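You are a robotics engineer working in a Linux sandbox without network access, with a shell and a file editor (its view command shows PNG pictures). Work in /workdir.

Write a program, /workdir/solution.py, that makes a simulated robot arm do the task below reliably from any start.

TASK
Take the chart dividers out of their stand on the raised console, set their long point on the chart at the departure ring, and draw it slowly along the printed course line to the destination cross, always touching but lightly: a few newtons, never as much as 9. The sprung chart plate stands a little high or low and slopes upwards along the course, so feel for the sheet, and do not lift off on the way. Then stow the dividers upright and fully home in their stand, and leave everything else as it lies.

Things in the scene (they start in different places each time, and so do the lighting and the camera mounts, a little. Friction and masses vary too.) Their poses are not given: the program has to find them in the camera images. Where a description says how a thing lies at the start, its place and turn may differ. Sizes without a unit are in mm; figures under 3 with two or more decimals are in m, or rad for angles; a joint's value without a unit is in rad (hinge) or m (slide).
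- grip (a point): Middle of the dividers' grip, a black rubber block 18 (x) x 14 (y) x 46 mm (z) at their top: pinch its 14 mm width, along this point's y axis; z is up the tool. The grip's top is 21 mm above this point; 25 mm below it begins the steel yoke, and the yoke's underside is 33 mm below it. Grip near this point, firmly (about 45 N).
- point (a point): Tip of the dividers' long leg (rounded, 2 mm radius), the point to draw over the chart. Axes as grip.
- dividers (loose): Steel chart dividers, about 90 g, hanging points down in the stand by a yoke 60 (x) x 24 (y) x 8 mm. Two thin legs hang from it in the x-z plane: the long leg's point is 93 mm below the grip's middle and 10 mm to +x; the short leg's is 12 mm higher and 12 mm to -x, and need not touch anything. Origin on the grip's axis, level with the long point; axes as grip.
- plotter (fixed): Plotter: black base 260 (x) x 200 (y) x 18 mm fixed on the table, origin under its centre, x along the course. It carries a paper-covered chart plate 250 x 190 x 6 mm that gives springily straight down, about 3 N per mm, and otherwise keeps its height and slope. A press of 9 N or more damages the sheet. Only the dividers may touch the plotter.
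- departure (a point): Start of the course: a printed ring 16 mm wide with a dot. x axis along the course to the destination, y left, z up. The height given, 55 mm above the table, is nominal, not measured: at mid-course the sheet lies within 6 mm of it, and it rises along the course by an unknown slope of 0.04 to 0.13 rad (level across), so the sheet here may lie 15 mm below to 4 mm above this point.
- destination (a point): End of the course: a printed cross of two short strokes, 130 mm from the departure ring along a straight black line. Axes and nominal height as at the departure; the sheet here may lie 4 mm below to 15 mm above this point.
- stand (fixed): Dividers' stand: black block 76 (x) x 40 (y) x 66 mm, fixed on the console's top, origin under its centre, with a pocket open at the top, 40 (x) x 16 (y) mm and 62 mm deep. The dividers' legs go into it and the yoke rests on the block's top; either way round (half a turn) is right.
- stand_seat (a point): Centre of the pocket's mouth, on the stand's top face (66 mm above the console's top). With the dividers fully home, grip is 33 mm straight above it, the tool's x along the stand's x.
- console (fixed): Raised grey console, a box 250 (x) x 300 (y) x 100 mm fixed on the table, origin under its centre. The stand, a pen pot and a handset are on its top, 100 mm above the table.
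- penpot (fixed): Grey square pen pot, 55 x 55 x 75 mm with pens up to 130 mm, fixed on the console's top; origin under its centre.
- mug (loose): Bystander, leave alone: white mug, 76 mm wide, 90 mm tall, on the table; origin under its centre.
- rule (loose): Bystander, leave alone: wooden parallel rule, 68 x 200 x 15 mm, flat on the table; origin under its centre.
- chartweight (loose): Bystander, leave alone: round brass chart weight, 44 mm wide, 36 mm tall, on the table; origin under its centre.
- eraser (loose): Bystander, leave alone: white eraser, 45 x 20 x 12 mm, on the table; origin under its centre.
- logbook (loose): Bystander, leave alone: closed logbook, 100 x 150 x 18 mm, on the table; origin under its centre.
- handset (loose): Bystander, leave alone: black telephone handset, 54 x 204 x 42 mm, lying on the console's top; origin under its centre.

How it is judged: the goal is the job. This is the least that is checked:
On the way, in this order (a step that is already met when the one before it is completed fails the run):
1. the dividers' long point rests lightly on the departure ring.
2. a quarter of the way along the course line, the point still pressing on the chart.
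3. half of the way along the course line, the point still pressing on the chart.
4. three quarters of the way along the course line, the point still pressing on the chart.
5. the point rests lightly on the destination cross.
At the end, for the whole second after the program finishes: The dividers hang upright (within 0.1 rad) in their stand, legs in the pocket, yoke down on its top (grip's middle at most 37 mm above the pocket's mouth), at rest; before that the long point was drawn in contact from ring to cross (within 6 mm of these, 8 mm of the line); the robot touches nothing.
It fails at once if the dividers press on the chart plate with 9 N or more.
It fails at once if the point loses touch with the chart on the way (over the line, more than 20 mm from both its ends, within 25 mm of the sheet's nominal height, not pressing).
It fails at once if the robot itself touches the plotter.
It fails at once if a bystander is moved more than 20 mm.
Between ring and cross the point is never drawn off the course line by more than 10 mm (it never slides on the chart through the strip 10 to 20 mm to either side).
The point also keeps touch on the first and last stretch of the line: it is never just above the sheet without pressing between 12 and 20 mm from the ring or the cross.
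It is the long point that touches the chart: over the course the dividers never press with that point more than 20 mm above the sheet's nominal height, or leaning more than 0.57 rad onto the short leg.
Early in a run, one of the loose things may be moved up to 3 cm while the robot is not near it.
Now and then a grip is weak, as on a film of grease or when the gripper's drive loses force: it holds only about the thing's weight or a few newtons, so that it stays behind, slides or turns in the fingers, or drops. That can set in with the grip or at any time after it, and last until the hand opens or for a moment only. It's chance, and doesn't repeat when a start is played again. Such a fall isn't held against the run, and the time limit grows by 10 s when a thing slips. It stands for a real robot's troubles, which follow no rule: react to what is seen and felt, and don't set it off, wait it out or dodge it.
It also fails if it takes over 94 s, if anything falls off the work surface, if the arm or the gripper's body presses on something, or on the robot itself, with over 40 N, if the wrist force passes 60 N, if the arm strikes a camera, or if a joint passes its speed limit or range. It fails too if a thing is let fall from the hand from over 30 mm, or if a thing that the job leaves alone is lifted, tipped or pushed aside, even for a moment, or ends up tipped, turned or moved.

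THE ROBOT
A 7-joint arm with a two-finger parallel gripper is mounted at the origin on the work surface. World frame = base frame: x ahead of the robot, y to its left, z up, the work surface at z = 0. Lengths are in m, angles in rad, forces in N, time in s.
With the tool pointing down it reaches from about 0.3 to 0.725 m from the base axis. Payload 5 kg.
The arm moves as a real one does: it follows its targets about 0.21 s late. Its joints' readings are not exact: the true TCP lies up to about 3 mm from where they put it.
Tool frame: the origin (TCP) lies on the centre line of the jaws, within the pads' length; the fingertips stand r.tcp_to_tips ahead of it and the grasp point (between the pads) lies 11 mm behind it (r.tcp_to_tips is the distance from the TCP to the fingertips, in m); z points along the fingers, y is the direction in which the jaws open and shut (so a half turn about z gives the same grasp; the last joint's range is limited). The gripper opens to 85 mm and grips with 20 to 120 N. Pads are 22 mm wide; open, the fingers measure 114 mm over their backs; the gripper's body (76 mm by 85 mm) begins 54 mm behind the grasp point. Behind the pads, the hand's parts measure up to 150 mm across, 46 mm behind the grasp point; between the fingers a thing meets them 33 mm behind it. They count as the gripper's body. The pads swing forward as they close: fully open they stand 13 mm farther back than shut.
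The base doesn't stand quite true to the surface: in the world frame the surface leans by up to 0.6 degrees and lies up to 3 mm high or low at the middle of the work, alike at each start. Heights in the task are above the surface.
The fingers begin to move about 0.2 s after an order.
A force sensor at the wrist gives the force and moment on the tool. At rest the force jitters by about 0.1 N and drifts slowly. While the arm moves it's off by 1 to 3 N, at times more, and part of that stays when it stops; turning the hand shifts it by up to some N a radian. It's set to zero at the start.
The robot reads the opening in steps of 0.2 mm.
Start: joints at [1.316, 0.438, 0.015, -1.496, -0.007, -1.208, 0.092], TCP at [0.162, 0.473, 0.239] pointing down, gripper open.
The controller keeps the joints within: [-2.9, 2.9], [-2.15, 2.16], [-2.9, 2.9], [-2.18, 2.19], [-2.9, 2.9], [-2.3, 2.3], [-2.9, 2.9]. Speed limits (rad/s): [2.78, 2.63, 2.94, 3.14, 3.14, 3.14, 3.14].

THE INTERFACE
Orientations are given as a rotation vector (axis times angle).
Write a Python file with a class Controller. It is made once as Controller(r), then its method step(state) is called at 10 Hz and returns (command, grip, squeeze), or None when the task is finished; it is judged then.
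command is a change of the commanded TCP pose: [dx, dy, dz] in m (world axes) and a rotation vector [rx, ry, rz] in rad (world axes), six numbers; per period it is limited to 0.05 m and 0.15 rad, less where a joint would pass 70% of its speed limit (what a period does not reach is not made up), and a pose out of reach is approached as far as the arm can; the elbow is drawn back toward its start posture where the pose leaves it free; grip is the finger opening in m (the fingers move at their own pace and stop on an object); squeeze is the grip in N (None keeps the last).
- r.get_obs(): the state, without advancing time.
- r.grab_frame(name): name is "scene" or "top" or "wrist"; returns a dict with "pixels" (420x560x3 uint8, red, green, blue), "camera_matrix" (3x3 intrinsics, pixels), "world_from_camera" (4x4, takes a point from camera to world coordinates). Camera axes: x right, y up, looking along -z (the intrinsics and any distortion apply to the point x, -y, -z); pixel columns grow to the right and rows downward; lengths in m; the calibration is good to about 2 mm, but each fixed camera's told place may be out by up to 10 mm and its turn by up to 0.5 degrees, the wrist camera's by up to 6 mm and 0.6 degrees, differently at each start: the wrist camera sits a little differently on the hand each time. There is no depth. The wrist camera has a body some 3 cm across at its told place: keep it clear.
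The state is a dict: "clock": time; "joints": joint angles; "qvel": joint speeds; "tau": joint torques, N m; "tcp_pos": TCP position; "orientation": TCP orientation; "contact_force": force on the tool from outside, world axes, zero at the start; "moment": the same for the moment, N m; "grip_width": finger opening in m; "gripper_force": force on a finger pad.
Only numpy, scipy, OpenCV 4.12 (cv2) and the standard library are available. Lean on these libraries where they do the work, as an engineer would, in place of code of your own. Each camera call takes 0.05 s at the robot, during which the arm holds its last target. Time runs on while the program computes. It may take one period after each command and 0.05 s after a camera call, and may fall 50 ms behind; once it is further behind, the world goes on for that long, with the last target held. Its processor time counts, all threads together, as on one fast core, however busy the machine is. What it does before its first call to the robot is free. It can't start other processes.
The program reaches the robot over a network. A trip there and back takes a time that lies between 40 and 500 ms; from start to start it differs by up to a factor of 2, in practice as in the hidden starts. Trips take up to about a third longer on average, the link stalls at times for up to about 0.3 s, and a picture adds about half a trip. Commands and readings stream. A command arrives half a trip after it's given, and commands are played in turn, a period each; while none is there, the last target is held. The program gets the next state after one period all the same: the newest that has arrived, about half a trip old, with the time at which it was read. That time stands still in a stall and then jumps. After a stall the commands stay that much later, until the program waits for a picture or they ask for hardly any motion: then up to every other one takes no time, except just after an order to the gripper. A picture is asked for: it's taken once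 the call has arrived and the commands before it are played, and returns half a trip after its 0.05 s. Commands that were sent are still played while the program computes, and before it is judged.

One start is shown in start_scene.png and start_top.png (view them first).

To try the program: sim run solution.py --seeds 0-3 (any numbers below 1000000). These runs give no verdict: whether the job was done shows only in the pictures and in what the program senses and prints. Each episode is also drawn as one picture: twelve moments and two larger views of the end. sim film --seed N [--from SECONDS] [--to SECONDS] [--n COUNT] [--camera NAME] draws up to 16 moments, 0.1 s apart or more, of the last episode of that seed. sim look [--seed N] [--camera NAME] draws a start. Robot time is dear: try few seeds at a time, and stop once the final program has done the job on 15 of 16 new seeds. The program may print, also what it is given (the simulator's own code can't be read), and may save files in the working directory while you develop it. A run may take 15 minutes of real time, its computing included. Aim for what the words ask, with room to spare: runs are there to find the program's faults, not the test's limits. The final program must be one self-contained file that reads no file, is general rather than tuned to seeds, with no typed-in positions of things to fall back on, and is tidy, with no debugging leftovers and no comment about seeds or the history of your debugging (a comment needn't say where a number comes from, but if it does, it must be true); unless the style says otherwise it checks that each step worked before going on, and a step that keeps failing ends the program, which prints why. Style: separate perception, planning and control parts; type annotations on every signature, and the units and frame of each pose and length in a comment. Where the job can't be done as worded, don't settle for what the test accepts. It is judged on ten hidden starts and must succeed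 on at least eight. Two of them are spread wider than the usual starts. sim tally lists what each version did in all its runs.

View /workdir/start_scene.png

View /workdir/start_top.png

```bash
cd /workdir; ls -la; sim --help; sim run --help; sim look --help; sim film --help; nproc; python3 -V
```

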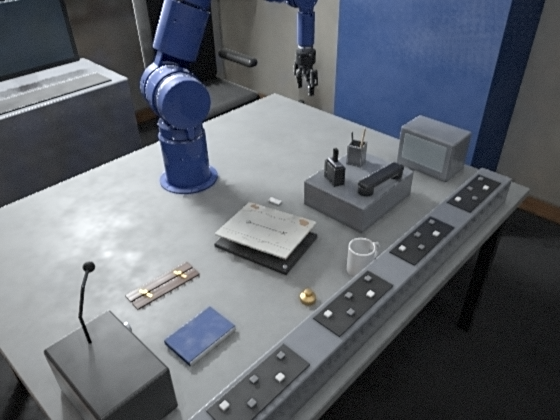

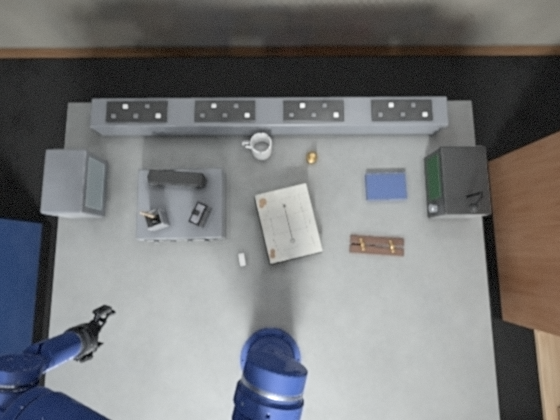

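```text
total 636
drwxr-xr-x  3 agent agent   4096 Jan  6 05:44 .
drwxr-xr-x 23 root  root    4096 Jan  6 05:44 ..
drwxr-xr-x  2 agent agent   4096 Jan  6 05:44 pics
-rw-r--r--  1 agent agent 332961 Jan  1  1970 start_scene.png
-rw-r--r--  1 agent agent 302896 Jan  1  1970 start_top.png
usage: sim [-h] {run,look,film,tally} ...

positional arguments:
  {run,look,film,tally}

options:
  -h, --help            show this help message and exit
usage: sim run [-h] [--seeds SEEDS] [--film] program

positional arguments:
  program

options:
  -h, --help     show this help message and exit
  --seeds SEEDS
  --film
usage: sim look [-h] [--seed SEED] [--camera CAMERA]

options:
  -h, --help       show this help message and exit
  --seed SEED
  --camera CAMERA
usage: sim film [-h] [--seed SEED] [--from START] [--to STOP] [--n N]
                [--camera CAMERA]

options:
  -h, --help       show this help message and exit
  --seed SEED
  --from START
  --to STOP
  --n N
  --camera CAMERA
4
Python 3.13.15
```

```bash
cd /workdir; for s in 0 1 2 3 4 5 6 7; do sim look --seed $s --camera top; done; sim look --seed 0 --camera wrist; sim look --seed 0 --camera scene; sim look --seed 1; ls pics; sim tally
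```

```text
picture: /workdir/pics/look_1.png
picture: /workdir/pics/look_2.png
picture: /workdir/pics/look_3.png
picture: /workdir/pics/look_4.png
picture: /workdir/pics/look_5.png
picture: /workdir/pics/look_6.png
picture: /workdir/pics/look_7.png
picture: /workdir/pics/look_8.png
picture: /workdir/pics/look_9.png
picture: /workdir/pics/look_10.png
picture: /workdir/pics/look_11.png
look_1.png
look_10.png
look_11.png
look_2.png
look_3.png
look_4.png
look_5.png
look_6.png
look_7.png
look_8.png
look_9.png
no runs yet
```

```bash
cd /workdir; python3 -c "
import cv2,numpy as np
im=[cv2.imread(f'pics/look_{i}.png') for i in range(1,12)]
print([i.shape for i in im])
cv2.imwrite('m.png',np.vstack([np.hstack(im[i*3:i*3+3]) for i in range(3)]))
"
```

View /workdir/m.png

```text
[(420, 560, 3), (420, 560, 3), (420, 560, 3), (420, 560, 3), (420, 560, 3), (420, 560, 3), (420, 560, 3), (420, 560, 3), (420, 560, 3), (420, 560, 3), (420, 560, 3)]
```

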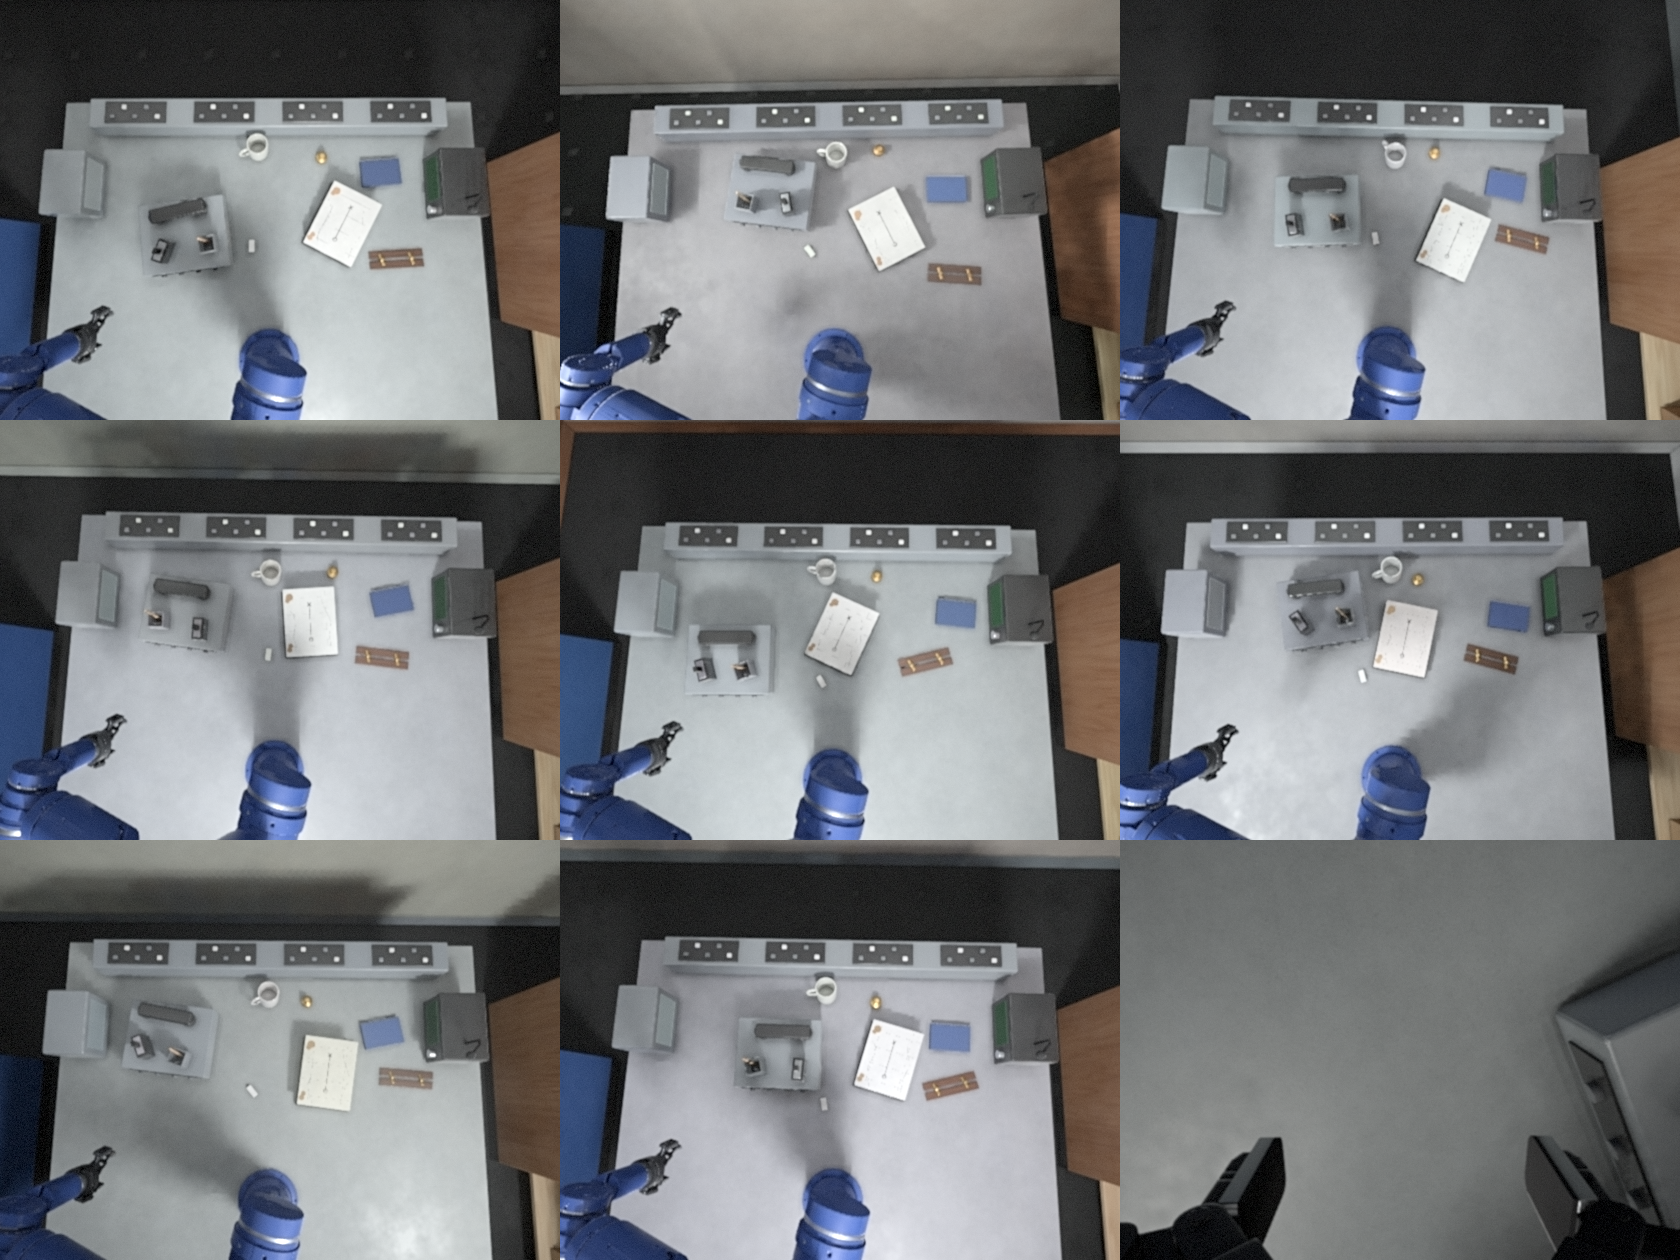

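```bash
cd /workdir; mkdir -p dev; cat > dev/probe1.py <<'E'
import numpy as np, cv2, pickle
from scipy.spatial.transform import Rotation as Rot
np.set_printoptions(precision=4,suppress=True,linewidth=200)
def hit(f,uv,z):
    K=f['camera_matrix'];T=f['world_from_camera']
    d=np.linalg.inv(K)@np.array([uv[0],uv[1],1.]);d=np.array(T)[:3,:3]@(d*[1,-1,-1]);o=np.array(T)[:3,3]
    return o+d*(z-o[2])/d[2]
def down(yaw): return Rot.from_euler('z',yaw)*Rot.from_euler('x',np.pi)
class Controller:
    def __init__(s,r):
        s.r=r;print([a for a in dir(r) if not a.startswith('_')], r.tcp_to_tips)
        s.g=s.run();s.fr=[];s.log=[]
    def step(s,st):
        s.st=st;s.log.append((st,getattr(s,'p',None)))
        try: return next(s.g)
        except StopIteration:
            pickle.dump((s.fr,s.log),open('/workdir/dev/p1.pkl','wb'));return None
    def grab(s,n):
        f=s.r.grab_frame(n);s.fr.append((n,f,s.r.get_obs()));print(n,s.st['clock'],s.r.get_obs()['clock'],list(f));return f
    def move(s,p,R,v=0.25):
        p0,R0=s.p.copy(),s.R;rv=(R*R0.inv()).as_rotvec()
        n=int(max(np.linalg.norm(p-p0)/v,np.linalg.norm(rv)/0.9)*15)+3
        for i in range(1,n+1):
            u=i/n;u=u*u*(3-2*u);pn=p0+u*(p-p0);Rn=Rot.from_rotvec(u*rv)*R0
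            c=np.r_[pn-s.p,(Rn*s.R.inv()).as_rotvec()];s.p,s.R=pn,Rn
            yield c,0.085,None
        for i in range(8): yield np.zeros(6),0.085,None
        print('err',s.st['tcp_pos']-p,(Rot.from_rotvec(s.st['orientation'])*R.inv()).as_rotvec(),s.st['joints'],s.st['contact_force'])
    def run(s):
        print(s.st);s.p=np.array(s.st['tcp_pos']);s.R=Rot.from_rotvec(s.st['orientation']);print(s.R.as_matrix())
        for n in('top','scene','wrist'):
            f=s.grab(n);print(f['camera_matrix'],f['world_from_camera'],sep='\n')
        T=f['world_from_camera'];print('cam in tool',s.R.inv().apply(T[:3,3]-s.p),s.R.as_matrix().T@T[:3,:3])
        top=s.fr[0][1];S=hit(top,(162,251),0.166);C=hit(top,(342,224),0.055);print(S,C)
        y0=np.arctan2(s.R.as_matrix()[1,0],s.R.as_matrix()[0,0]);print(y0)
        yield from s.move(s.p+[0,0,0.12],s.R)
        ys=-0.45+(np.pi if abs(y0)>np.pi/2+0.3 and False else 0)
        yy=min([-0.45,-0.45+np.pi,-0.45-np.pi],key=lambda a:abs(a-y0))
        for z in(0.36,0.30,0.25):
            yield from s.move(np.r_[S[:2],z],down(yy));s.grab('wrist')
        yield from s.move(np.r_[S[:2],0.34],down(yy))
        for z in(0.34,0.25,0.17):
            yield from s.move(np.r_[C[:2],z],down(yy));s.grab('wrist')
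        s.grab('scene');s.grab('top')
E
sim run dev/probe1.py --seeds 0
```

```text
seed 0: ran (20.24 s)
  peaks (forces smoothed over 0.04 s; joint_speed as a share of its limit): {'wrist_N': 0.87, 'joint_speed': 0.38}
  printed:
    ['Unreachable', 'get_obs', 'grab_frame', 'tcp_to_tips'] 0.008
    {'clock': 0.0, 'joints': array([ 1.3163,  0.4381,  0.0151, -1.4968, -0.0067, -1.208 ,  0.0917]), 'qvel': array([-0.0007, -0.0003, -0.0006, -0.0001,  0.0002,  0.0015,  0.0002]), 'tau': array([  0.0644, -52.0316,  -3.382 ,  18.9873,  -1.1062,   0.0087,   0.0052]), 'tcp_pos': array([0.1618, 0.4727, 0.2388]), 'orientation': array([ 2.5553,  1.8263, -0.0017]), 'contact_force': array([0., 0., 0.]), 'moment': array([-0.0029, -0.0019, -0.0043]), 'gripper_force': 0.0, 'grip_width': 0.08547}
    [[ 0.3238  0.9461 -0.0004]
     [ 0.9461 -0.3238 -0.0013]
     [-0.0013 -0.     -1.    ]]
    top 0.0 0.1083 ['pixels', 'camera_matrix', 'world_from_camera']
    [[336.7424   0.     275.7451]
     [  0.     336.7424 206.0025]
     [  0.       0.       1.    ]]
    [[-0.0102  0.9907 -0.1354  0.3868]
     [-0.9999 -0.0092  0.008  -0.0153]
     [ 0.0066  0.1355  0.9908  1.2676]
     [ 0.      0.      0.      1.    ]]
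    scene 0.0 0.2417 ['pixels', 'camera_matrix', 'world_from_camera']
    [[482.786    0.     288.6125]
     [  0.     482.786  207.9171]
     [  0.       0.       1.    ]]
    [[ 0.7412 -0.4058  0.5348  1.3005]
     [ 0.6713  0.4478 -0.5906 -0.862 ]
     [ 0.0002  0.7968  0.6043  1.0122]
     [ 0.      0.      0.      1.    ]]
    wrist 0.0 0.3833 ['pixels', 'camera_matrix', 'world_from_camera']
    [[411.4703   0.     278.6526]
     [  0.     411.4703 210.5418]
     [  0.       0.       1.    ]]
    [[ 0.9462  0.3087  0.0971  0.1859]
     [-0.3235  0.9022  0.2852  0.5456]
     [ 0.0005 -0.3012  0.9536  0.3738]
     [ 0.      0.      0.      1.    ]]
    cam in tool [ 0.0766 -0.0008 -0.1351] [[ 0.0002  0.954   0.2999]
     [ 1.     -0.0001 -0.0005]
     [-0.0005  0.3    -0.954 ]]
    [0.3939 0.3454 0.166 ] [ 0.4847 -0.2638  0.055 ]
    1.2410924535790517
    err [0.0001 0.0002 0.0004] [ 0.001  -0.0003 -0.    ] [ 1.284   0.3675  0.0651 -1.2368 -0.0233 -1.5383  0.1049] [-0.0361  0.3259 -0.4299]
    err [ 0.0018 -0.0012  0.0008] [-0.0009 -0.0011 -0.0022] [ 0.6985  0.4065  0.1621 -1.1692 -0.0653 -1.5705 -1.8414] [-1.0701 -0.7998 -0.0094]
    wrist 5.675 5.8167 ['pixels', 'camera_matrix', 'world_from_camera']
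    err [0.0002 0.0003 0.0006] [ 0.0006  0.0012 -0.0001] [ 0.7316  0.432   0.108  -1.3103 -0.0445 -1.4021 -1.8539] [-1.3847 -0.4517 -0.0033]
    wrist 7.225 7.3667 ['pixels', 'camera_matrix', 'world_from_camera']
    err [0.0002 0.0003 0.0008] [ 0.0009  0.0008 -0.    ] [ 0.752   0.4679  0.075  -1.4067 -0.0342 -1.2681 -1.862 ] [-1.4733 -0.8726 -0.0295]
    wrist 8.6667 8.8 ['pixels', 'camera_matrix', 'world_from_camera']
    err [0.0001 0.0003 0.0003] [0.0005 0.0015 0.    ] [ 0.7358  0.4219  0.1048 -1.2086 -0.0415 -1.5139 -1.8573] [-1.3011 -0.6058 -0.0056]
    err [0.0001 0.0004 0.0005] [0.0004 0.0011 0.0004] [-0.8639  0.3931  0.6933 -1.2847 -0.2471 -1.5499 -2.8953] [-1.3291 -0.5623  0.0271]
    wrist 15.1 15.2333 ['pixels', 'camera_matrix', 'world_from_camera']
    err [0.0003 0.0003 0.001 ] [0.0001 0.0006 0.0001] [-0.8478  0.4377  0.641  -1.4848 -0.2656 -1.3077 -2.8739] [-1.3069 -0.5276 -0.1395]
    wrist 16.8333 17.0 ['pixels', 'camera_matrix', 'world_from_camera']
    err [0.0003 0.0001 0.0011] [-0.0002  0.0003 -0.0001] [-0.8232  0.5165  0.5981 -1.6129 -0.3159 -1.1106 -2.8351] [-1.2655 -0.8421  0.1156]
    wrist 18.5 18.6417 ['pixels', 'camera_matrix', 'world_from_camera']
    scene 18.5 18.775 ['pixels', 'camera_matrix', 'world_from_camera']
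    top 18.5 18.9167 ['pixels', 'camera_matrix', 'world_from_camera']
seed 0 drawn, picture: /workdir/pics/film_1_0.png
1 run
```

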